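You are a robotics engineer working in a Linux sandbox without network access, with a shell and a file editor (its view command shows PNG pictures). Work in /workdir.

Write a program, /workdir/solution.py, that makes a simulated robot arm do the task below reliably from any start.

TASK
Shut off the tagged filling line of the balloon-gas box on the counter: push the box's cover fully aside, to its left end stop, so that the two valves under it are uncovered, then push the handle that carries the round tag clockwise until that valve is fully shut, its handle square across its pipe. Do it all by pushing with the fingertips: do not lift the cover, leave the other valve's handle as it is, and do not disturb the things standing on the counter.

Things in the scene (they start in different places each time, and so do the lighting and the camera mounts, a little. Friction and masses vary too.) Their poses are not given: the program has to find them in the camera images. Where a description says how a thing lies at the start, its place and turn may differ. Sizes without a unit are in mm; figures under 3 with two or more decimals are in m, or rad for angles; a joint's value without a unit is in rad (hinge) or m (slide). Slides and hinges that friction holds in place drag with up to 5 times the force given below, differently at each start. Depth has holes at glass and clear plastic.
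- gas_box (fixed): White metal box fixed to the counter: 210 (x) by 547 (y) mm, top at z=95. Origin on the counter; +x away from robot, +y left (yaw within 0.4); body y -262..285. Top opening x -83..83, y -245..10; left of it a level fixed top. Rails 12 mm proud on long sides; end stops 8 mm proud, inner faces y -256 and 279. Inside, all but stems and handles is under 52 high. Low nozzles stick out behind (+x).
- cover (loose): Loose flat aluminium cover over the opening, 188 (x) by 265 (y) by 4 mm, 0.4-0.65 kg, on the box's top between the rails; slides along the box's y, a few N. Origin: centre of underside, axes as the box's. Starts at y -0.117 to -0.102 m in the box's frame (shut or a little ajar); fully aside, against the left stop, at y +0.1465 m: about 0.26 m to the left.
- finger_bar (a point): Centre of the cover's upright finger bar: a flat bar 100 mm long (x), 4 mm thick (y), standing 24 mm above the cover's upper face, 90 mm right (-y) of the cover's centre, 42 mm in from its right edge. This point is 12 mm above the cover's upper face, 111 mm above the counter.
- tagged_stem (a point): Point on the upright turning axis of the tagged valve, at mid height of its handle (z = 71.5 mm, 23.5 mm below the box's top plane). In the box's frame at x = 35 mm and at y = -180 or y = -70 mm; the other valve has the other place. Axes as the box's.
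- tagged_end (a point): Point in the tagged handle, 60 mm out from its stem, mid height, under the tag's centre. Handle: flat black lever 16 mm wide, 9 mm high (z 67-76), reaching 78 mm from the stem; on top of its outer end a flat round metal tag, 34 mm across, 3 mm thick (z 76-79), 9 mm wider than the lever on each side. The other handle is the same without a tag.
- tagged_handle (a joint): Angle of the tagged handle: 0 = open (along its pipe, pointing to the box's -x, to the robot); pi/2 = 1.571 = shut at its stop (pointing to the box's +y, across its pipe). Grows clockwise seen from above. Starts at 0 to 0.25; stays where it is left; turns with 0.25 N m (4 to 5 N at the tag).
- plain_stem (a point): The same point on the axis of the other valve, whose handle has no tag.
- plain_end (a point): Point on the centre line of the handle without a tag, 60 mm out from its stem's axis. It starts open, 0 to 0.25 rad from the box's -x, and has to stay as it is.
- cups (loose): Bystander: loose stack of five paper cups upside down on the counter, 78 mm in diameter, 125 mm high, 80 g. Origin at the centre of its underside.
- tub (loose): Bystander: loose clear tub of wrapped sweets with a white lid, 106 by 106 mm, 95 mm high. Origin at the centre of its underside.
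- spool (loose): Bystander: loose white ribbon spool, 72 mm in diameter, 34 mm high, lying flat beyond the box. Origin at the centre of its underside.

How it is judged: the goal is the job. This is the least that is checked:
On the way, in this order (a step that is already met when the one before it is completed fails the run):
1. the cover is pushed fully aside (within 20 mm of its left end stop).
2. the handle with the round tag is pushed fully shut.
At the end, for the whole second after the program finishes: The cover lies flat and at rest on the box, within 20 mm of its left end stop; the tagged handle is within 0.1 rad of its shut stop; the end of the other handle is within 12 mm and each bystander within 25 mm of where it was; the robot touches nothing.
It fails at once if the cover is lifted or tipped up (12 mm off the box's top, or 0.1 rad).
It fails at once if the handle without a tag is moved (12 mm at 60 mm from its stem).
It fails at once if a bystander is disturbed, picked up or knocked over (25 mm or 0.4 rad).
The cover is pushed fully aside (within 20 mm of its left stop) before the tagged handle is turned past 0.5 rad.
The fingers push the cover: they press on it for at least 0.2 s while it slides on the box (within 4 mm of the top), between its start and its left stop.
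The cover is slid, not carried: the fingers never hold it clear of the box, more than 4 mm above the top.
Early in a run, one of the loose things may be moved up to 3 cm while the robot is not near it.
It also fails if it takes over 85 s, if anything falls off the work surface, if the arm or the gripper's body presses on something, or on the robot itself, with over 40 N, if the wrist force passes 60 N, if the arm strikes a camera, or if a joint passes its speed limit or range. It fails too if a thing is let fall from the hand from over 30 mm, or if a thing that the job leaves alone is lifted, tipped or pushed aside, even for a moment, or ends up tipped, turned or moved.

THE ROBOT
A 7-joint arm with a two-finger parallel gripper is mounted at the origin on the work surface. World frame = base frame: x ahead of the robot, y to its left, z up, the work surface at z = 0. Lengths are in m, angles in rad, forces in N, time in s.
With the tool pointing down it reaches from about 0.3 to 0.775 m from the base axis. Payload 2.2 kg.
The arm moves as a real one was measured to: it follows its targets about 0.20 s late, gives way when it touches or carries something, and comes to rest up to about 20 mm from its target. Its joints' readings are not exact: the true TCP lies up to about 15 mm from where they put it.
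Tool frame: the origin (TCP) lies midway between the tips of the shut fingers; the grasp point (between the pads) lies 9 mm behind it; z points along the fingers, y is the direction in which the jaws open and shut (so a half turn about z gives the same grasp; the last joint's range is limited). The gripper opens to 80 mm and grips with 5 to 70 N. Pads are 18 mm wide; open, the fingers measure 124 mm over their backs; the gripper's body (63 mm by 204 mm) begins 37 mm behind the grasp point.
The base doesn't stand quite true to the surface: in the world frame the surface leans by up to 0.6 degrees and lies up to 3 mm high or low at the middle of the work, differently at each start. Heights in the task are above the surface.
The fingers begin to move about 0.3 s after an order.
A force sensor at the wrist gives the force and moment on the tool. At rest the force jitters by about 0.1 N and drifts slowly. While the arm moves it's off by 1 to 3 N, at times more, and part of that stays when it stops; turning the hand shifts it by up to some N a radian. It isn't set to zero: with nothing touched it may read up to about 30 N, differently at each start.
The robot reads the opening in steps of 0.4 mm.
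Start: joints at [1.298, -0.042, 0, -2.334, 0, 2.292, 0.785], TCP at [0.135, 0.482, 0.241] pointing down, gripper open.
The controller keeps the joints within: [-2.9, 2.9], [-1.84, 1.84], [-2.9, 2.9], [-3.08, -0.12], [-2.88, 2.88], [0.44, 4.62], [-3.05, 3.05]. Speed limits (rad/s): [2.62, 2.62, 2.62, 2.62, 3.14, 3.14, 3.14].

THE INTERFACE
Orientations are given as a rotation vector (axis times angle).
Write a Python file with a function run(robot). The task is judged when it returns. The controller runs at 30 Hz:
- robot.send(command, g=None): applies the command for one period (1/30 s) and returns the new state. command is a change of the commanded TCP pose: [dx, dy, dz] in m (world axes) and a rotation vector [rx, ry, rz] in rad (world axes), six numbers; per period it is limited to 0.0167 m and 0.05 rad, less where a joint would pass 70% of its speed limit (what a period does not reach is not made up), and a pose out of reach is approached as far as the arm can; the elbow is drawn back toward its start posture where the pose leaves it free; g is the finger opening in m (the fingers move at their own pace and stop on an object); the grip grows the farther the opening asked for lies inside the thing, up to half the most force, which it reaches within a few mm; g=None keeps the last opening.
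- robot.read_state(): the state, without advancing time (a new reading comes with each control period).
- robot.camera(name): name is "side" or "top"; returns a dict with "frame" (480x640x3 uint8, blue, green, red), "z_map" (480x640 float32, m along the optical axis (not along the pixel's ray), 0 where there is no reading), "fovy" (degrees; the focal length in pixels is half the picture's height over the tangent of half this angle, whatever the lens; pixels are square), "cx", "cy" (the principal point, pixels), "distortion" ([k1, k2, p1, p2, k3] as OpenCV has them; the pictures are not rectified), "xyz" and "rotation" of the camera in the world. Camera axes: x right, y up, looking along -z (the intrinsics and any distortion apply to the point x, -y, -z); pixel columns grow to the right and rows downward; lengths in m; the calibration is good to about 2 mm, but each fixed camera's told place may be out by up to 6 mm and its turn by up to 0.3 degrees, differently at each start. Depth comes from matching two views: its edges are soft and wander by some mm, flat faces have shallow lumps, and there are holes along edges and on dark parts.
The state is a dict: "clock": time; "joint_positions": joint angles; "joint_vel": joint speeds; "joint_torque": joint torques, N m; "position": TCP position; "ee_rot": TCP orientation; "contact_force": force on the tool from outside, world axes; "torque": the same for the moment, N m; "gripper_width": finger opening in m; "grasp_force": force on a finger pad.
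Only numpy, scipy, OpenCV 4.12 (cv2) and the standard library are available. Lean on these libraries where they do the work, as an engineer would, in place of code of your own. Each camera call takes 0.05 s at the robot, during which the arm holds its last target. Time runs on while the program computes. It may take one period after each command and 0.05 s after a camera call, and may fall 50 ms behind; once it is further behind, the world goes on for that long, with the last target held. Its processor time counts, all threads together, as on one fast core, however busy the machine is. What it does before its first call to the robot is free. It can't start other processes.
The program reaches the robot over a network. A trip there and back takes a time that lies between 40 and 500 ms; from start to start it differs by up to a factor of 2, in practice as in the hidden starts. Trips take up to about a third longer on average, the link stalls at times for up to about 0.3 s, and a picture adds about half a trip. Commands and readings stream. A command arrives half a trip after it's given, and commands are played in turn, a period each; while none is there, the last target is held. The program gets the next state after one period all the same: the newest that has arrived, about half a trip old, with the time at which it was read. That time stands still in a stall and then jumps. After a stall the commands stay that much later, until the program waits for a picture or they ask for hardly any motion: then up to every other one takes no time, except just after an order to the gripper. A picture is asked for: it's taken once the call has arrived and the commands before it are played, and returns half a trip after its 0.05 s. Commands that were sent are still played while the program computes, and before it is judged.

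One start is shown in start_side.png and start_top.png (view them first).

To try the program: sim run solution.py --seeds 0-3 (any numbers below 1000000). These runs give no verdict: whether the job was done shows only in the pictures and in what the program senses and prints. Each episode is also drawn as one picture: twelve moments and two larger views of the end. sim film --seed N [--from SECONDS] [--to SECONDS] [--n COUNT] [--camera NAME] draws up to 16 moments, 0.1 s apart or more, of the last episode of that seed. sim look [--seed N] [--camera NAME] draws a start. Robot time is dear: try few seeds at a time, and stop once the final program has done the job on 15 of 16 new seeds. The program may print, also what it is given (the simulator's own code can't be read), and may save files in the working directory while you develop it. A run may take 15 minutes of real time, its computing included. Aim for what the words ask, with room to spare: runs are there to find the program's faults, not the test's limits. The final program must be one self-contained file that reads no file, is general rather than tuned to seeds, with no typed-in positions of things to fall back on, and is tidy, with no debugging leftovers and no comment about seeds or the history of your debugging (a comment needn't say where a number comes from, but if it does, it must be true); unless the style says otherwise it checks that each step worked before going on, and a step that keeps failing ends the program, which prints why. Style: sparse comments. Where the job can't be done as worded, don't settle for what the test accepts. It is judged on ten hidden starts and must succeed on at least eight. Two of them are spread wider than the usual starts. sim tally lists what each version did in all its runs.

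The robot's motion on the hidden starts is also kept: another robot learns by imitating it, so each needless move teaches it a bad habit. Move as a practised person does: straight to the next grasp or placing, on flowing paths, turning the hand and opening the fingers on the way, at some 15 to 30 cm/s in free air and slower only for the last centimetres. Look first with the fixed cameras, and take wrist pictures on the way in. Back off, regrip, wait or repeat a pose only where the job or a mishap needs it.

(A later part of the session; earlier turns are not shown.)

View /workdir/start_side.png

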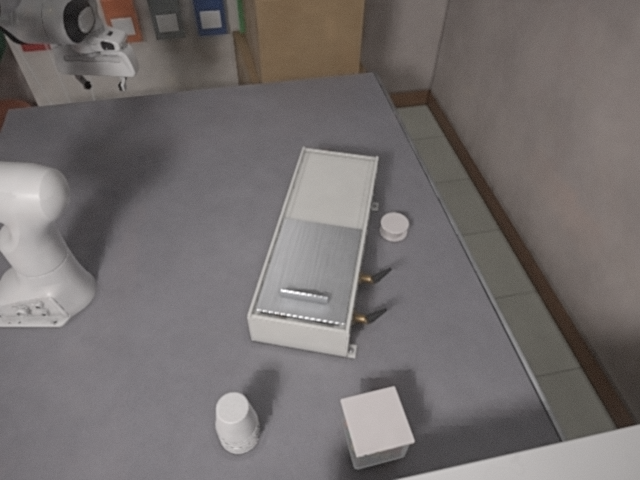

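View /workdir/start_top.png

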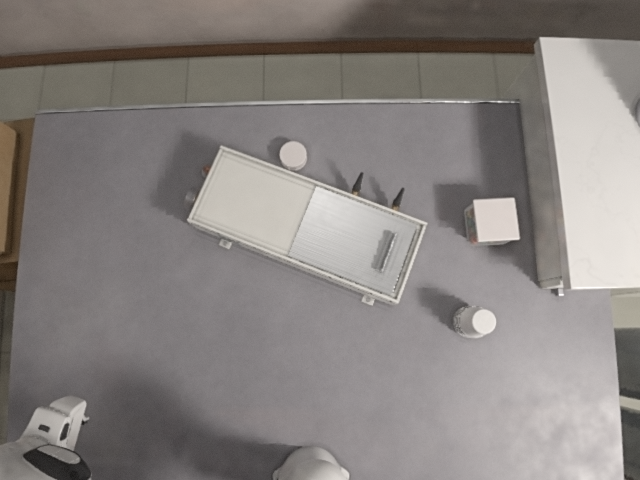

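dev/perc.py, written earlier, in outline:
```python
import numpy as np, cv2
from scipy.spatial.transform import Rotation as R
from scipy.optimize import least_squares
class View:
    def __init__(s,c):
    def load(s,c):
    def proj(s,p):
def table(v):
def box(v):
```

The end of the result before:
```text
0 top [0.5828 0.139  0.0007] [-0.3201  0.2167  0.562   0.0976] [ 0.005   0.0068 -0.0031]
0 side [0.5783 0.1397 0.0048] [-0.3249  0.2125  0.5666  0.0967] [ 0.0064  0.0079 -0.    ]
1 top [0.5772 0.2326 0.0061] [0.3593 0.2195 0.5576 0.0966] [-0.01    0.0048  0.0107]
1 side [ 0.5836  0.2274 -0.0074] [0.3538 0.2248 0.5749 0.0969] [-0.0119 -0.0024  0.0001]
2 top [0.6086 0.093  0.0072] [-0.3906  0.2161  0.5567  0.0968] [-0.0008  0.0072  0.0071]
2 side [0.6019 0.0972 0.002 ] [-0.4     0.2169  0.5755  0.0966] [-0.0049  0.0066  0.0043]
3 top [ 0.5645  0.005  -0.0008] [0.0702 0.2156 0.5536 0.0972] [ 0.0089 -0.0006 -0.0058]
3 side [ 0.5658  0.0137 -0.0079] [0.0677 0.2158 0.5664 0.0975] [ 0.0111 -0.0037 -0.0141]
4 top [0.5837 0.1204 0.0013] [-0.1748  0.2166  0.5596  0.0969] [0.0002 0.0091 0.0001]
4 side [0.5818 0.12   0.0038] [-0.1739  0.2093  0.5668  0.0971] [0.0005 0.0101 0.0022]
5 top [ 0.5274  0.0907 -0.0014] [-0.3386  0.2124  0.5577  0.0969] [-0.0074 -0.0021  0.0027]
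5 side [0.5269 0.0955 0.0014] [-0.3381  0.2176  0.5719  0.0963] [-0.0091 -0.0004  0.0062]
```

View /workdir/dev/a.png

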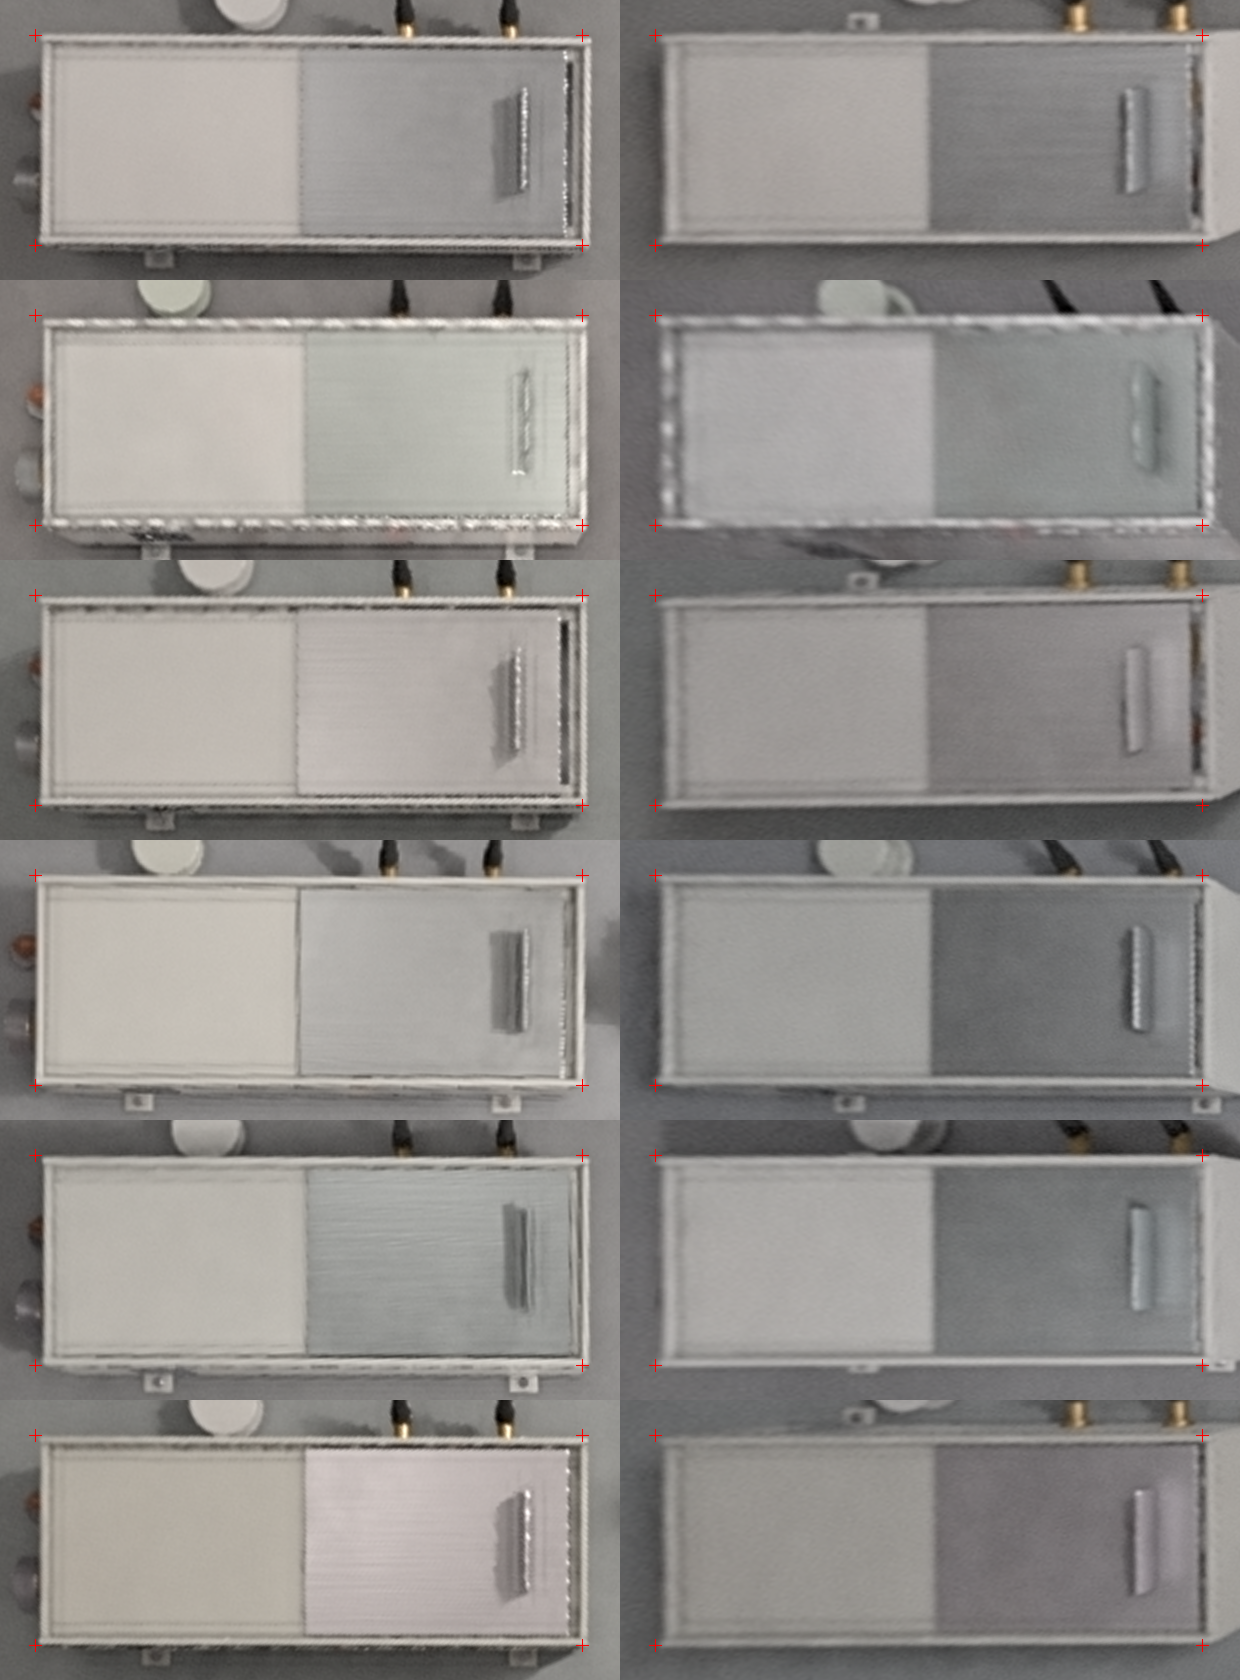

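```bash
cd /workdir; cat > dev/exp1.py <<'E'
import sys; sys.path.insert(0,'/workdir/dev')
import pickle, time, numpy as np
from perc import *
def run(robot):
    log=[]; pics={}
    def snap(t):
        pics[t]={n:robot.camera(n) for n in ('top','side')}; pics[t]['state']=robot.read_state()
    snap('start')
    Rb,o,_,_=box(View(pics['start']['top'])); o=o+Rb@[0,-.004,0]
    s=robot.read_state()
    C={'p':np.array([.135,.482,.241]),'R':R.from_rotvec(s['ee_rot'])}
    Rt=R.from_matrix(Rb@np.array([[0,1,0],[1,0,0],[0,0,-1.]]))
    def step(p,r=None):
        r=r or C['R']
        s=robot.send(np.r_[p-C['p'],(r*C['R'].inv()).as_rotvec()],0.0); C['p']=p; C['R']=r
        log.append((p.copy(),r.as_rotvec(),s)); return s
    def move(pb,T,r=None):
        p0=C['p'];p1=Rb@pb+o;r0=C['R'];w=((r or r0)*r0.inv()).as_rotvec();n=int(T*30)
        for i in range(1,n+1):
            u=i/n;u=u*u*(3-2*u); step(p0+(p1-p0)*u,R.from_rotvec(w*u)*r0)
    def hold(T):
        for i in range(int(T*30)): s=step(C['p'])
        return s
    B=lambda p:Rb.T@(p-o)
    move(np.array([0,-.232,.16]),3.6,Rt); s=hold(1); snap('hover')
    print('hover',B(s['position']))
    e=B(s['position'])-B(C['p']); e[2]=0
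    move(B(C['p'])-e-[0,0,.02],.7); s=hold(.5)
    f0=s['contact_force']
    for i in range(150):
        s=step(C['p']-Rb[:,2]*.0007)
        if s['contact_force'][2]-f0[2]>6: break
    s=hold(.7); print('touch',B(s['position']),B(C['p']),s['contact_force']-f0); snap('touch')
    z=B(s['position'])[2]
    for i in range(90):
        s=step(C['p']+Rb[:,2]*.0005)
        if B(s['position'])[2]>z+.005: break
    s=hold(.5); f0=s['contact_force']
    move(B(C['p'])+[0,.25,0],2.5)
    for i in range(120):
        s=step(C['p']+Rb[:,1]*.0007)
        if (s['contact_force']-f0)@Rb[:,1]<-20: break
    s=hold(.7); print('end',B(s['position']),B(C['p']),Rb.T@(s['contact_force']-f0)); snap('end')
    move(B(C['p'])+[0,-.04,.02],.8); hold(.5); snap('back')
    move(B(C['p'])+[0,.2,.1],1.5); hold(.5); snap('away')
    pickle.dump(dict(log=log,pics=pics,Rb=Rb,o=o),open(f'/workdir/data/exp_{o[0]*1000:.0f}_{o[1]*1000:.0f}.pkl','wb'))
E
sim run dev/exp1.py --seeds 0-2; ls data pics
```

```text
seed 0: ran (29.15 s, 0.12 s of it while the program computed)
  peaks (forces smoothed over 0.04 s; joint_speed as a share of its limit): {'wrist_N': 55.2, 'joint_speed': 0.38}
  printed:
    hover [-0.00585467 -0.23259591  0.15448302]
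    touch [-3.62073457e-05 -2.32097534e-01  1.00784906e-01] [ 0.00585467 -0.23140409  0.0882    ] [-3.25918885  0.69126705 10.23607885]
    end [-0.00109887  0.04400316  0.12074075] [0.00585467 0.09979591 0.1242    ] [ -6.416036   -23.77362641   5.32740507]
seed 1: ran (29.3 s, 0.06 s of it while the program computed)
  peaks (forces smoothed over 0.04 s; joint_speed as a share of its limit): {'wrist_N': 48.71, 'joint_speed': 0.31}
  printed:
    hover [-0.00531002 -0.22927697  0.15408529]
    touch [-0.00081287 -0.23222994  0.10048312] [ 0.00531002 -0.23472303  0.0847    ] [-2.19298967  0.10149513 10.32397025]
    end [0.00446245 0.03269185 0.11485932] [0.00531002 0.08877697 0.1247    ] [ -4.3672085  -23.2226113    2.16555941]
seed 2: ran (28.96 s)
  peaks (forces smoothed over 0.04 s; joint_speed as a share of its limit): {'wrist_N': 58.95, 'joint_speed': 0.42}
  printed:
    hover [-0.00674782 -0.23305596  0.15551608]
    touch [-5.79149801e-05 -2.31609490e-01  1.04283340e-01] [ 0.00674782 -0.23094404  0.0952    ] [-2.50117632  0.38013599  6.70117138]
    end [0.00052501 0.04113443 0.12535287] [0.00674782 0.09955596 0.1277    ] [ -5.976616   -24.94922378   6.10375531]
seed 0 drawn, picture: /workdir/pics/film_9_0.png
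seed 1 drawn, picture: /workdir/pics/film_9_1.png
seed 2 drawn, picture: /workdir/pics/film_9_2.png
3 run
data:
exp_579_229.pkl
exp_582_135.pkl
exp_607_89.pkl
start0.pkl
start1.pkl
start2.pkl
start3.pkl
start4.pkl
start5.pkl

pics:
film_9_0.png
film_9_1.png
film_9_2.png
```

View /workdir/pics/film_9_0.png

```bash
cd /workdir; python3 -c "import matplotlib; print(matplotlib.__version__)"; cat > dev/showlog.py <<'E'
import pickle,sys,numpy as np
from scipy.spatial.transform import Rotation as R
np.set_printoptions(precision=1,suppress=True,linewidth=200,floatmode='fixed')
d=pickle.load(open(sys.argv[1],'rb'));Rb,o=d['Rb'],d['o']
f0=d['log'][0][2]['contact_force']
for i,(p,r,s) in enumerate(d['log']):
    if i%int(sys.argv[2])==0: print(i,'%.2f'%s['clock'],Rb.T@(p-o)*1e3,Rb.T@(s['position']-o)*1e3,Rb.T@(s['position']-p)*1e3,np.degrees(Rb.T@(R.from_rotvec(s['ee_rot'])*R.from_rotvec(r).inv()).as_rotvec()),Rb.T@(s['contact_force']-f0))
E
python3 dev/showlog.py data/exp_582_135.pkl 5
```

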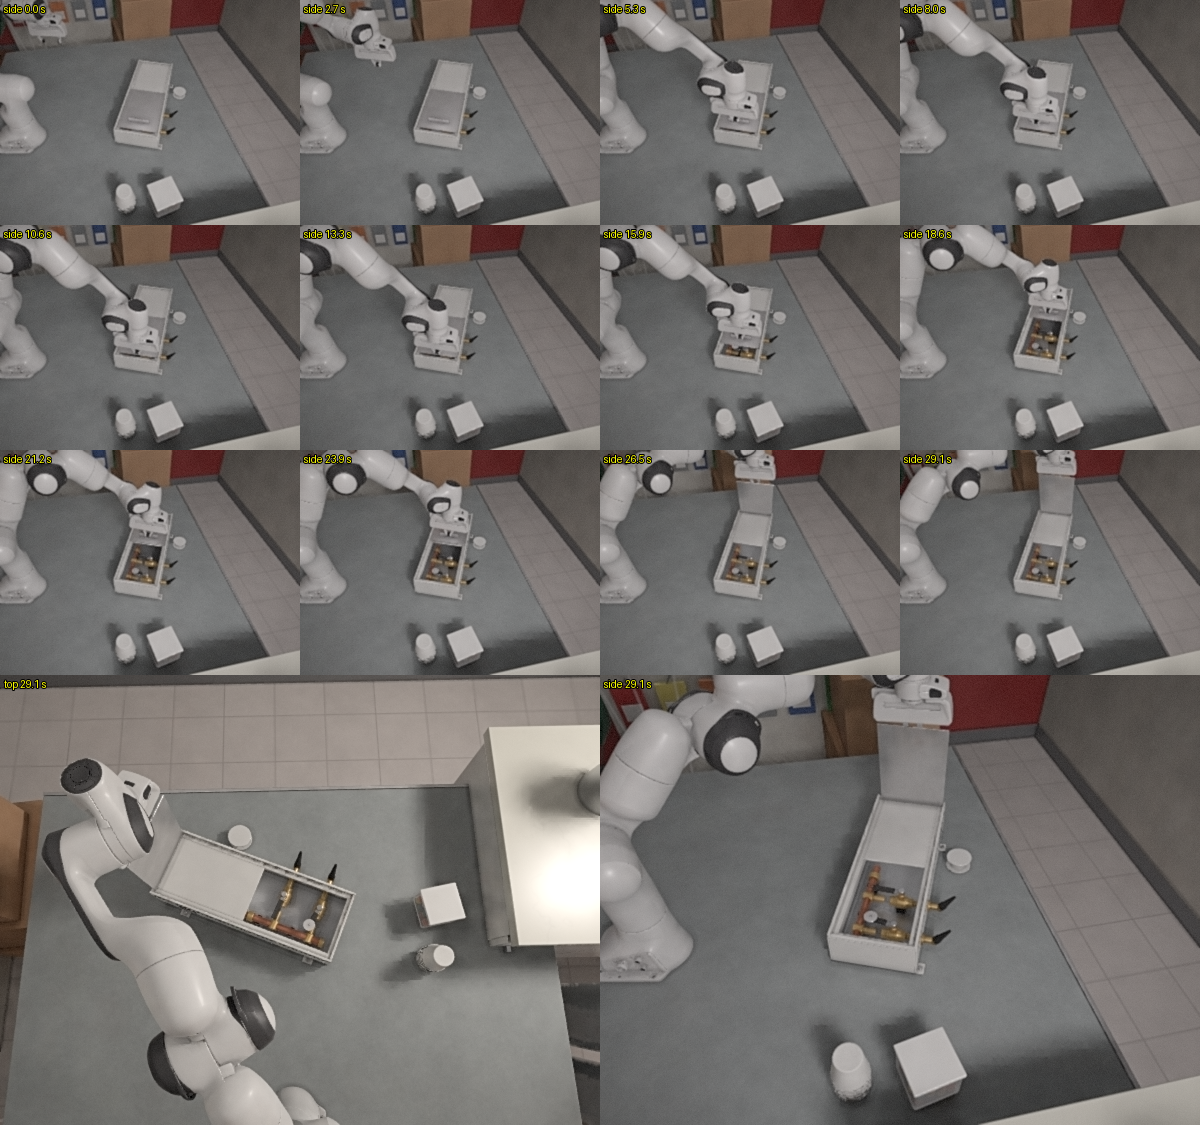

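```text
0 0.78 [-532.2  190.5  240.1] [-532.4  187.4  236.9] [-0.1 -3.1 -3.3] [-0.0  0.0  0.0] [0.0 0.0 0.0]
5 0.95 [-527.6  186.8  239.4] [-532.4  187.4  236.9] [-4.7  0.6 -2.6] [-0.0  0.0  0.0] [ 0.0  0.2 -0.0]
10 1.12 [-516.9  178.4  237.8] [-532.4  187.4  236.9] [-15.4   9.0  -1.0] [-0.0  0.0  0.1] [ 0.1  0.0 -0.0]
15 1.23 [-500.8  165.5  235.4] [-532.3  187.3  236.7] [-31.6  21.8   1.3] [-0.1  0.0  0.2] [-0.3  0.1  0.3]
20 1.45 [-479.8  148.9  232.2] [-528.9  184.5  233.8] [-49.1  35.6   1.6] [-0.5  0.0 -0.1] [-0.2 -0.0 -0.4]
25 1.62 [-454.7  128.9  228.5] [-518.9  178.4  229.5] [-64.2  49.5   1.0] [-1.2  0.0 -0.3] [-0.2  0.6 -0.8]
30 1.77 [-426.0  106.1  224.1] [-502.8  167.9  226.4] [-76.9  61.8   2.3] [-1.6  0.2 -0.4] [-0.3  0.0 -0.1]
35 1.95 [-394.3   81.0  219.4] [-479.8  151.6  223.5] [-85.5  70.5   4.1] [-1.8  0.4 -0.6] [-1.3  0.0 -0.4]
40 2.12 [-360.4   54.1  214.3] [-453.4  131.8  220.1] [-92.9  77.6   5.9] [-1.8  0.5 -0.6] [-0.4  0.5 -0.6]
45 2.28 [-324.9   25.9  208.9] [-423.4  108.6  216.1] [-98.5  82.7   7.2] [-1.9  0.6 -0.6] [ 0.9  0.1 -0.2]
50 2.46 [-288.3   -3.1  203.4] [-389.0   81.4  211.5] [-100.7   84.5    8.1] [-1.9  0.7 -0.6] [-0.5 -0.8 -0.7]
55 2.62 [-251.4  -32.4  197.9] [-354.4   53.2  206.9] [-103.0   85.6    9.1] [-1.8  0.8 -0.7] [ 0.3 -0.4 -0.0]
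60 2.79 [-214.7  -61.6  192.3] [-318.9   23.6  202.2] [-104.2   85.2    9.9] [-1.7  0.9 -0.7] [-0.0 -0.2 -1.6]
65 2.96 [-178.9  -90.0  186.9] [-283.1   -6.6  197.5] [-104.2   83.3   10.5] [-1.4  1.0 -0.7] [-0.2 -0.6  0.1]
70 3.12 [-144.6 -117.2  181.8] [-248.2  -37.0  193.8] [-103.5   80.1   12.1] [-0.9  1.2 -0.7] [ 0.1 -0.4 -0.6]
75 3.27 [-112.5 -142.7  176.9] [-220.6  -62.8  191.6] [-108.0   79.8   14.7] [-0.2  1.3 -0.7] [ 0.1 -0.6 -0.0]
80 3.46 [ -83.2 -166.0  172.5] [-185.2  -97.5  186.2] [-102.0   68.4   13.6] [ 0.4  1.1 -0.6] [-0.0 -0.1  0.1]
85 3.61 [ -57.3 -186.5  168.6] [-156.4 -122.6  182.6] [-99.1  64.0  13.9] [ 0.4  0.8 -0.3] [-0.2 -0.7 -0.0]
90 3.78 [ -35.4 -203.9  165.3] [-124.4 -148.2  178.5] [-89.0  55.7  13.1] [ 0.6  0.8 -0.3] [-1.0  0.3  0.4]
95 3.95 [ -18.3 -217.5  162.7] [ -96.0 -170.1  174.4] [-77.7  47.4  11.6] [ 0.7  0.8 -0.4] [0.6 0.1 0.2]
100 4.12 [  -6.4 -226.9  161.0] [ -70.1 -190.2  170.3] [-63.7  36.7   9.3] [ 0.7  0.8 -0.4] [-0.3 -0.8  0.4]
105 4.27 [  -0.5 -231.6  160.1] [ -49.3 -207.0  166.9] [-48.7  24.5   6.8] [ 0.5  0.6 -0.5] [ 1.0 -0.1 -0.4]
110 4.39 [   0.0 -232.0  160.0] [ -34.7 -218.2  164.2] [-34.7  13.8   4.2] [ 0.4  0.3 -0.5] [-0.3 -0.8 -0.2]
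115 4.61 [   0.0 -232.0  160.0] [ -16.6 -230.7  159.8] [-16.6   1.3  -0.2] [ 0.0  0.1 -0.5] [ 0.7 -1.0  0.1]
120 4.73 [   0.0 -232.0  160.0] [ -10.5 -234.3  157.9] [-10.5  -2.3  -2.1] [-0.2  0.0 -0.5] [ 0.9 -0.1  0.4]
125 4.96 [   0.0 -232.0  160.0] [  -7.2 -234.5  156.1] [-7.2 -2.5 -3.9] [-0.2  0.1 -0.4] [-0.1 -0.4 -0.4]
130 5.10 [   0.0 -232.0  160.0] [  -6.9 -233.7  155.9] [-6.9 -1.7 -4.1] [-0.0  0.1 -0.4] [ 0.3 -0.2 -0.4]
135 5.29 [   0.0 -232.0  160.0] [  -6.8 -233.3  155.7] [-6.8 -1.3 -4.3] [ 0.1  0.1 -0.4] [-0.2 -0.1 -0.1]
140 6.49 [   0.4 -231.9  158.9] [  -6.3 -232.0  154.5] [-6.7 -0.0 -4.4] [ 0.8  0.3 -0.5] [ 0.1 -0.4  0.3]
145 6.67 [   2.2 -231.7  153.5] [  -6.3 -232.0  154.5] [-8.5 -0.3  1.0] [ 0.8  0.3 -0.5] [ 0.1 -0.4  0.0]
150 6.83 [   4.6 -231.3  146.5] [  -6.3 -231.9  154.5] [-10.8  -0.7   8.0] [ 0.8  0.3 -0.5] [ 0.1 -0.4  0.3]
155 7.00 [   6.4 -231.0  141.1] [  -6.5 -231.4  154.0] [-12.9  -0.4  12.9] [ 0.9  0.4 -0.5] [ 0.2 -0.2  0.3]
160 7.17 [   6.7 -230.9  140.0] [  -6.9 -231.5  150.9] [-13.6  -0.6  10.9] [ 0.9  0.7 -0.5] [ 0.1 -0.1  0.2]
165 7.29 [   6.7 -230.9  140.0] [  -6.3 -231.7  146.6] [-13.1  -0.8   6.6] [ 0.8  1.0 -0.5] [-0.2 -0.7  0.2]
170 7.48 [   6.7 -230.9  140.0] [  -4.4 -231.7  139.6] [-11.2  -0.7  -0.4] [ 0.6  1.2 -0.5] [-0.2 -0.2 -0.5]
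175 7.67 [   6.7 -230.9  138.6] [  -3.2 -231.3  136.7] [-9.9 -0.3 -1.9] [ 0.7  1.3 -0.5] [ 0.2 -0.5 -0.4]
180 7.83 [   6.7 -230.9  135.1] [  -2.6 -231.1  136.8] [-9.4 -0.1  1.7] [ 0.8  1.2 -0.5] [-0.2 -0.3 -0.3]
185 8.01 [   6.7 -230.9  131.6] [  -2.3 -231.2  136.8] [-9.0 -0.2  5.2] [ 0.8  1.2 -0.4] [ 0.1 -0.3 -0.0]
190 8.18 [   6.7 -230.9  128.1] [  -2.1 -231.2  136.0] [-8.9 -0.2  7.9] [ 0.9  1.2 -0.3] [-0.0 -0.5 -0.1]
195 8.34 [   6.7 -230.9  124.6] [  -1.9 -231.2  133.2] [-8.7 -0.2  8.6] [ 0.9  1.2 -0.3] [-0.0 -0.2 -0.1]
200 8.47 [   6.7 -230.9  121.1] [  -1.9 -231.2  130.2] [-8.6 -0.3  9.1] [ 0.9  1.2 -0.2] [ 0.8 -0.4  0.1]
205 8.66 [   6.7 -230.9  117.6] [  -1.8 -231.3  126.2] [-8.6 -0.4  8.6] [ 0.8  1.2 -0.2] [ 0.3 -0.2 -0.3]
210 8.84 [   6.7 -230.9  114.1] [  -1.7 -231.3  122.6] [-8.5 -0.4  8.5] [ 0.8  1.2 -0.1] [ 0.1 -0.4  0.4]
215 9.01 [   6.7 -230.9  110.6] [  -1.7 -231.4  119.3] [-8.4 -0.5  8.7] [ 0.8  1.2 -0.1] [-0.3 -0.2  0.1]
220 9.12 [   6.7 -230.9  107.1] [  -1.6 -231.5  116.9] [-8.4 -0.5  9.8] [ 0.8  1.2 -0.1] [ 0.4 -0.6 -0.3]
225 9.32 [   6.7 -230.9  103.6] [  -1.6 -231.6  112.7] [-8.4 -0.6  9.1] [ 0.8  1.2 -0.0] [ 0.3 -0.3 -0.0]
230 9.47 [   6.7 -230.9  100.1] [  -1.7 -231.6  109.8] [-8.4 -0.7  9.7] [0.8 1.2 0.0] [ 0.1 -0.2 -0.0]
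235 9.62 [   6.7 -230.9   96.6] [  -1.7 -231.7  106.7] [-8.4 -0.8 10.1] [0.8 1.2 0.0] [-0.1 -0.3 -0.1]
240 9.82 [   6.7 -230.9   95.2] [  -1.3 -231.7  104.5] [-8.1 -0.8  9.3] [0.8 1.2 0.1] [-1.4 -0.4  3.4]
245 10.01 [   6.7 -230.9   95.2] [  -1.1 -231.7  104.4] [-7.8 -0.7  9.2] [0.9 1.1 0.1] [-2.0 -0.6  4.8]
250 10.18 [   6.7 -230.9   95.2] [  -0.5 -231.6  104.3] [-7.2 -0.7  9.1] [0.9 0.9 0.2] [-2.2 -0.5  6.7]
255 10.34 [   6.7 -230.9   95.2] [  -0.1 -231.6  104.3] [-6.8 -0.7  9.1] [0.9 0.8 0.2] [-2.3 -0.7  6.8]
260 11.45 [   6.7 -230.9   96.2] [   0.2 -231.6  104.2] [-6.6 -0.7  8.0] [0.9 0.8 0.4] [-2.3 -1.0  7.5]
265 11.66 [   6.7 -230.9   98.7] [   0.2 -231.6  104.2] [-6.6 -0.7  5.5] [0.9 0.8 0.4] [-2.4 -0.9  7.8]
270 11.78 [   6.7 -230.9  101.2] [   0.2 -231.6  104.2] [-6.6 -0.7  3.0] [0.9 0.8 0.4] [-2.2 -0.8  7.7]
275 11.99 [   6.7 -230.9  103.7] [   0.2 -231.6  104.2] [-6.6 -0.7  0.5] [0.9 0.8 0.4] [-2.6 -0.8  8.1]
280 12.13 [   6.7 -230.9  106.2] [   0.2 -231.6  104.3] [-6.5 -0.7 -1.9] [0.9 0.8 0.4] [-2.2 -0.7  6.6]
285 12.32 [   6.7 -230.9  108.7] [   0.3 -231.6  104.3] [-6.4 -0.7 -4.4] [0.9 0.8 0.4] [-1.7 -0.7  5.2]
290 12.49 [   6.7 -230.9  111.2] [   0.4 -231.6  104.4] [-6.3 -0.7 -6.8] [0.8 0.8 0.4] [-1.1 -0.7  3.6]
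295 12.65 [   6.7 -230.9  113.7] [   0.5 -231.6  104.4] [-6.2 -0.7 -9.3] [0.8 0.8 0.4] [-1.1 -0.6  2.5]
300 12.82 [   6.7 -230.9  116.2] [   0.6 -231.6  104.4] [ -6.2  -0.6 -11.8] [0.8 0.7 0.5] [-0.9 -0.6  1.4]
305 12.98 [   6.7 -230.9  118.7] [   0.9 -231.6  104.6] [ -5.8  -0.7 -14.1] [0.8 0.7 0.4] [ 0.2 -0.6 -0.5]
310 13.16 [   6.7 -230.9  121.2] [   2.2 -231.7  105.5] [ -4.6  -0.8 -15.7] [0.8 0.6 0.4] [ 0.0 -0.5 -0.2]
315 13.32 [   6.7 -230.9  123.7] [   3.3 -231.7  106.4] [ -3.4  -0.7 -17.3] [0.8 0.4 0.4] [ 0.1  0.0 -0.2]
320 13.47 [   6.7 -230.9  126.2] [   4.1 -231.5  108.0] [ -2.6  -0.6 -18.2] [0.8 0.3 0.4] [-0.0 -0.3 -0.4]
325 13.63 [   6.7 -230.9  127.7] [   4.6 -231.4  110.1] [ -2.2  -0.4 -17.6] [0.8 0.1 0.4] [ 0.4 -0.1 -0.2]
330 13.82 [   6.7 -230.9  127.7] [   4.7 -231.3  113.1] [ -2.0  -0.4 -14.6] [0.9 0.1 0.4] [ 0.5 -0.6 -0.5]
335 13.99 [   6.7 -230.9  127.7] [   4.7 -231.3  115.6] [ -2.0  -0.4 -12.1] [0.9 0.1 0.4] [-0.1 -0.1 -0.5]
340 14.16 [   6.7 -230.4  127.7] [   4.8 -231.3  117.4] [ -1.9  -0.8 -10.3] [0.9 0.1 0.4] [ 0.5  0.0 -0.0]
345 14.32 [   6.7 -224.8  127.7] [   4.8 -231.3  117.6] [ -1.9  -6.4 -10.1] [0.9 0.1 0.4] [ 0.2  0.3 -0.2]
350 14.48 [   6.7 -213.8  127.7] [   4.8 -231.3  117.6] [ -1.9 -17.5 -10.1] [0.9 0.1 0.4] [ 0.1  0.1 -0.3]
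355 14.63 [   6.7 -198.2  127.7] [   4.7 -230.7  117.6] [ -2.0 -32.5 -10.1] [0.9 0.1 0.4] [ 0.3 -0.1 -0.1]
360 14.82 [   6.7 -179.0  127.7] [   4.1 -225.6  117.7] [ -2.6 -46.5 -10.0] [0.9 0.1 0.4] [-0.1 -0.9 -0.4]
365 14.95 [   6.7 -157.1  127.7] [   3.7 -218.8  118.3] [ -3.0 -61.7  -9.4] [1.0 0.1 0.4] [-0.2 -0.9 -0.1]
370 15.15 [   6.7 -133.2  127.7] [   2.4 -203.7  119.7] [ -4.3 -70.5  -8.0] [1.0 0.2 0.3] [ 0.1 -1.4 -0.9]
375 15.32 [   6.7 -108.4  127.7] [   0.7 -184.0  121.9] [ -6.0 -75.6  -5.8] [1.0 0.1 0.3] [-0.5 -1.1 -0.2]
380 15.49 [  6.7 -83.6 127.7] [  -0.3 -161.5  123.7] [ -7.1 -77.9  -4.0] [1.0 0.1 0.4] [-0.3 -1.2 -0.4]
385 15.59 [  6.7 -59.5 127.7] [  -0.8 -147.3  124.0] [ -7.5 -87.8  -3.7] [1.1 0.1 0.4] [ 0.2 -1.4 -0.7]
390 15.78 [  6.7 -37.1 127.7] [  -1.2 -119.5  124.1] [ -7.9 -82.4  -3.6] [1.1 0.1 0.4] [-0.3 -0.9 -0.1]
395 15.98 [  6.7 -17.2 127.7] [ -1.2 -90.2 124.2] [ -8.0 -72.9  -3.5] [1.1 0.1 0.4] [ 0.7 -1.5 -0.9]
400 16.12 [  6.7  -0.9 127.7] [ -1.1 -71.2 124.2] [ -7.8 -70.3  -3.5] [1.1 0.2 0.4] [-0.1 -1.2 -1.1]
405 16.32 [  6.7  11.1 127.7] [ -0.8 -43.8 124.3] [ -7.6 -54.9  -3.4] [1.1 0.2 0.4] [ 0.5 -0.9 -0.2]
410 16.48 [  6.7  17.9 127.7] [ -0.7 -25.9 124.3] [ -7.4 -43.8  -3.4] [1.0 0.2 0.4] [ 0.4 -1.9 -0.3]
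415 16.66 [  6.7  20.5 127.7] [ -0.4  -9.0 124.4] [ -7.2 -29.5  -3.3] [1.0 0.3 0.4] [ 0.5 -1.0 -0.6]
420 16.79 [  6.7  24.0 127.7] [ -0.1   1.1 124.4] [ -6.9 -22.8  -3.3] [1.0 0.3 0.4] [ 0.1 -1.5 -0.3]
425 16.99 [  6.7  27.5 127.7] [  0.6  10.3 124.4] [ -6.1 -17.1  -3.3] [1.1 0.3 0.4] [ 0.4 -1.2 -0.3]
430 17.12 [  6.7  31.0 127.7] [  1.2  12.7 124.4] [ -5.6 -18.3  -3.3] [1.1 0.3 0.4] [-0.2 -1.2 -0.2]
435 17.32 [  6.7  34.5 127.7] [  1.6  14.9 124.4] [ -5.1 -19.6  -3.3] [1.1 0.4 0.4] [-0.1 -1.4  0.2]
440 17.47 [  6.7  38.0 127.7] [  1.7  17.6 124.4] [ -5.1 -20.4  -3.3] [1.1 0.4 0.4] [ 0.2 -1.7 -0.6]
445 17.65 [  6.7  41.5 127.7] [  1.4  22.0 124.4] [ -5.4 -19.5  -3.3] [1.1 0.4 0.4] [ 0.4 -1.6  0.4]
450 17.81 [  6.7  45.0 127.7] [  1.2  25.7 124.5] [ -5.6 -19.3  -3.2] [1.1 0.4 0.4] [-0.1 -1.3  0.4]
455 17.97 [  6.7  48.5 127.7] [  1.2  28.9 124.5] [ -5.6 -19.5  -3.2] [1.1 0.4 0.5] [ 0.3 -1.5  0.3]
460 18.12 [  6.7  52.0 127.7] [  1.3  31.9 124.5] [ -5.5 -20.0  -3.2] [1.1 0.4 0.5] [ 0.3 -1.2  0.4]
465 18.30 [  6.7  55.5 127.7] [  1.3  35.6 124.5] [ -5.4 -19.8  -3.2] [1.1 0.4 0.5] [-0.1 -1.2  0.6]
470 18.48 [  6.7  59.0 127.7] [  1.3  39.2 124.5] [ -5.5 -19.8  -3.2] [1.0 0.4 0.5] [-0.9 -3.9  2.0]
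475 18.63 [  6.7  62.5 127.7] [  1.2  39.2 124.6] [ -5.5 -23.2  -3.1] [0.8 0.5 0.4] [-0.9 -4.0  1.0]
480 18.81 [  6.7  66.0 127.7] [  1.1  39.5 124.7] [ -5.7 -26.5  -3.0] [0.6 0.7 0.3] [-1.1 -5.5  1.6]
485 18.94 [  6.7  69.5 127.7] [  0.8  39.8 124.7] [ -5.9 -29.6  -3.0] [0.4 0.8 0.3] [-1.3 -6.6  1.6]
490 19.12 [  6.7  73.0 127.7] [  0.8  40.0 124.8] [ -6.0 -33.0  -2.9] [0.2 1.0 0.2] [-1.9 -8.5  2.1]
495 19.31 [  6.7  76.5 127.7] [  0.7  40.1 124.8] [ -6.0 -36.4  -2.9] [-0.1  1.2  0.1] [ -2.1 -10.2   2.5]
500 19.48 [  6.7  80.0 127.7] [  0.7  40.2 124.9] [ -6.0 -39.8  -2.8] [-0.3  1.3  0.0] [ -2.3 -11.6   2.5]
505 19.61 [  6.7  83.5 127.7] [  0.7  40.3 124.9] [ -6.0 -43.2  -2.8] [-0.5  1.4 -0.1] [ -2.7 -13.1   3.1]
510 19.82 [  6.7  87.0 127.7] [  0.7  40.4 125.0] [ -6.1 -46.5  -2.7] [-0.8  1.6 -0.1] [ -2.9 -15.1   3.5]
515 19.98 [  6.7  90.5 127.7] [  0.6  40.5 125.0] [ -6.1 -49.9  -2.7] [-1.0  1.8 -0.2] [ -3.3 -16.5   3.6]
520 20.15 [  6.7  94.0 127.7] [  0.6  40.6 125.1] [ -6.1 -53.3  -2.6] [-1.3  1.9 -0.2] [ -3.7 -18.3   3.8]
525 20.28 [  6.7  97.5 127.7] [  0.6  40.7 125.1] [ -6.1 -56.7  -2.6] [-1.6  2.0 -0.3] [ -4.2 -19.6   4.0]
530 20.48 [  6.7  99.6 127.7] [  0.6  40.8 125.2] [ -6.2 -58.7  -2.5] [-1.9  2.2 -0.3] [ -4.2 -21.3   4.8]
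535 20.64 [  6.7  99.6 127.7] [  0.6  40.9 125.2] [ -6.2 -58.6  -2.5] [-2.2  2.3 -0.3] [ -4.7 -22.9   5.1]
540 20.82 [  6.7  99.6 127.7] [  0.5  41.1 125.3] [ -6.2 -58.5  -2.4] [-2.5  2.5 -0.4] [ -5.6 -24.8   5.8]
545 20.98 [  6.7  99.6 127.7] [  0.5  41.1 125.3] [ -6.2 -58.4  -2.4] [-2.8  2.6 -0.4] [ -5.4 -25.7   5.8]
550 22.27 [  6.7  99.4 127.8] [  0.5  41.1 125.4] [ -6.2 -58.2  -2.4] [-3.0  2.6 -0.4] [ -5.7 -25.3   6.0]
555 22.44 [  6.7  93.3 130.8] [  0.5  41.1 125.4] [ -6.2 -52.2  -5.4] [-3.0  2.6 -0.4] [ -5.6 -25.7   5.9]
560 22.60 [  6.7  82.1 136.5] [  0.5  41.1 125.4] [ -6.2 -40.9 -11.1] [-3.0  2.6 -0.4] [ -5.8 -25.4   5.9]
565 22.74 [  6.7  69.9 142.5] [  0.6  41.1 125.4] [ -6.2 -28.9 -17.1] [-3.0  2.6 -0.4] [ -6.3 -24.4   6.2]
570 22.91 [  6.7  61.3 146.8] [  0.7  40.9 125.4] [ -6.0 -20.4 -21.5] [-3.0  2.6 -0.4] [ -7.1 -21.2   5.6]
575 23.09 [  6.7  59.6 147.7] [  1.0  40.5 125.5] [ -5.8 -19.0 -22.2] [-3.0  2.6 -0.5] [ -4.1 -14.2   0.1]
580 23.26 [  6.7  59.6 147.7] [  1.4  40.4 126.1] [ -5.4 -19.2 -21.6] [-3.0  2.5 -0.5] [ -3.3 -10.4  -2.3]
585 23.43 [  6.7  59.6 147.7] [  2.7  40.6 128.8] [ -4.0 -19.0 -18.9] [-2.8  2.3 -0.5] [-2.4 -9.1 -2.2]
590 24.52 [  6.7  60.7 148.3] [  3.2  40.8 131.0] [ -3.6 -19.9 -17.3] [-2.7  2.1 -0.5] [-2.5 -8.8 -1.9]
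595 24.71 [  6.7  72.6 154.2] [  3.2  40.8 131.0] [ -3.6 -31.8 -23.2] [-2.7  2.1 -0.5] [-2.7 -8.9 -1.8]
600 24.88 [  6.7  94.6 165.2] [  3.2  40.8 131.0] [ -3.6 -53.8 -34.2] [-2.7  2.1 -0.5] [-2.5 -8.6 -1.9]
605 25.02 [  6.7 123.6 179.7] [  3.3  40.9 131.4] [ -3.5 -82.7 -48.3] [-2.6  2.0 -0.5] [-2.7 -9.0 -2.5]
610 25.19 [  6.7 156.2 196.0] [  3.3  41.8 134.1] [  -3.5 -114.4  -61.9] [-2.6  1.9 -0.5] [ -3.4 -17.4  -1.8]
615 25.38 [  6.7 189.2 212.5] [  3.3  44.1 144.3] [  -3.5 -145.1  -68.2] [-3.2  2.8 -0.5] [ -6.4 -27.1   1.9]
620 25.52 [  6.7 219.1 227.5] [  3.3  47.2 156.2] [  -3.4 -171.9  -71.3] [-4.1  3.5 -0.6] [ -7.9 -35.9   5.4]
625 25.69 [  6.7 242.8 239.3] [  3.7  54.0 176.7] [  -3.1 -188.9  -62.6] [-6.2  4.2 -0.8] [-11.8 -47.0  13.1]
630 25.88 [  6.7 257.0 246.4] [  4.7  71.0 213.6] [  -2.0 -186.0  -32.8] [-8.1  4.5 -1.0] [-14.7 -52.3  23.8]
635 26.04 [  6.7 259.6 247.7] [  5.6 107.4 261.2] [  -1.2 -152.2   13.5] [-7.2  2.7 -0.7] [-12.8 -38.6  33.6]
640 26.22 [  6.7 259.6 247.7] [  5.5 171.7 305.5] [ -1.2 -87.9  57.8] [-3.2 -1.2  0.2] [ -3.2 -15.5  34.6]
645 26.37 [  6.7 259.6 247.7] [  5.7 218.8 320.9] [ -1.1 -40.7  73.2] [ 0.2 -3.2  0.8] [-1.5 -7.5 37.5]
Traceback (most recent call last):
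  File "<string>", line 1, in <module>
    import matplotlib; print(matplotlib.__version__)
    ^^^^^^^^^^^^^^^^^
ModuleNotFoundError: No module named 'matplotlib'
```

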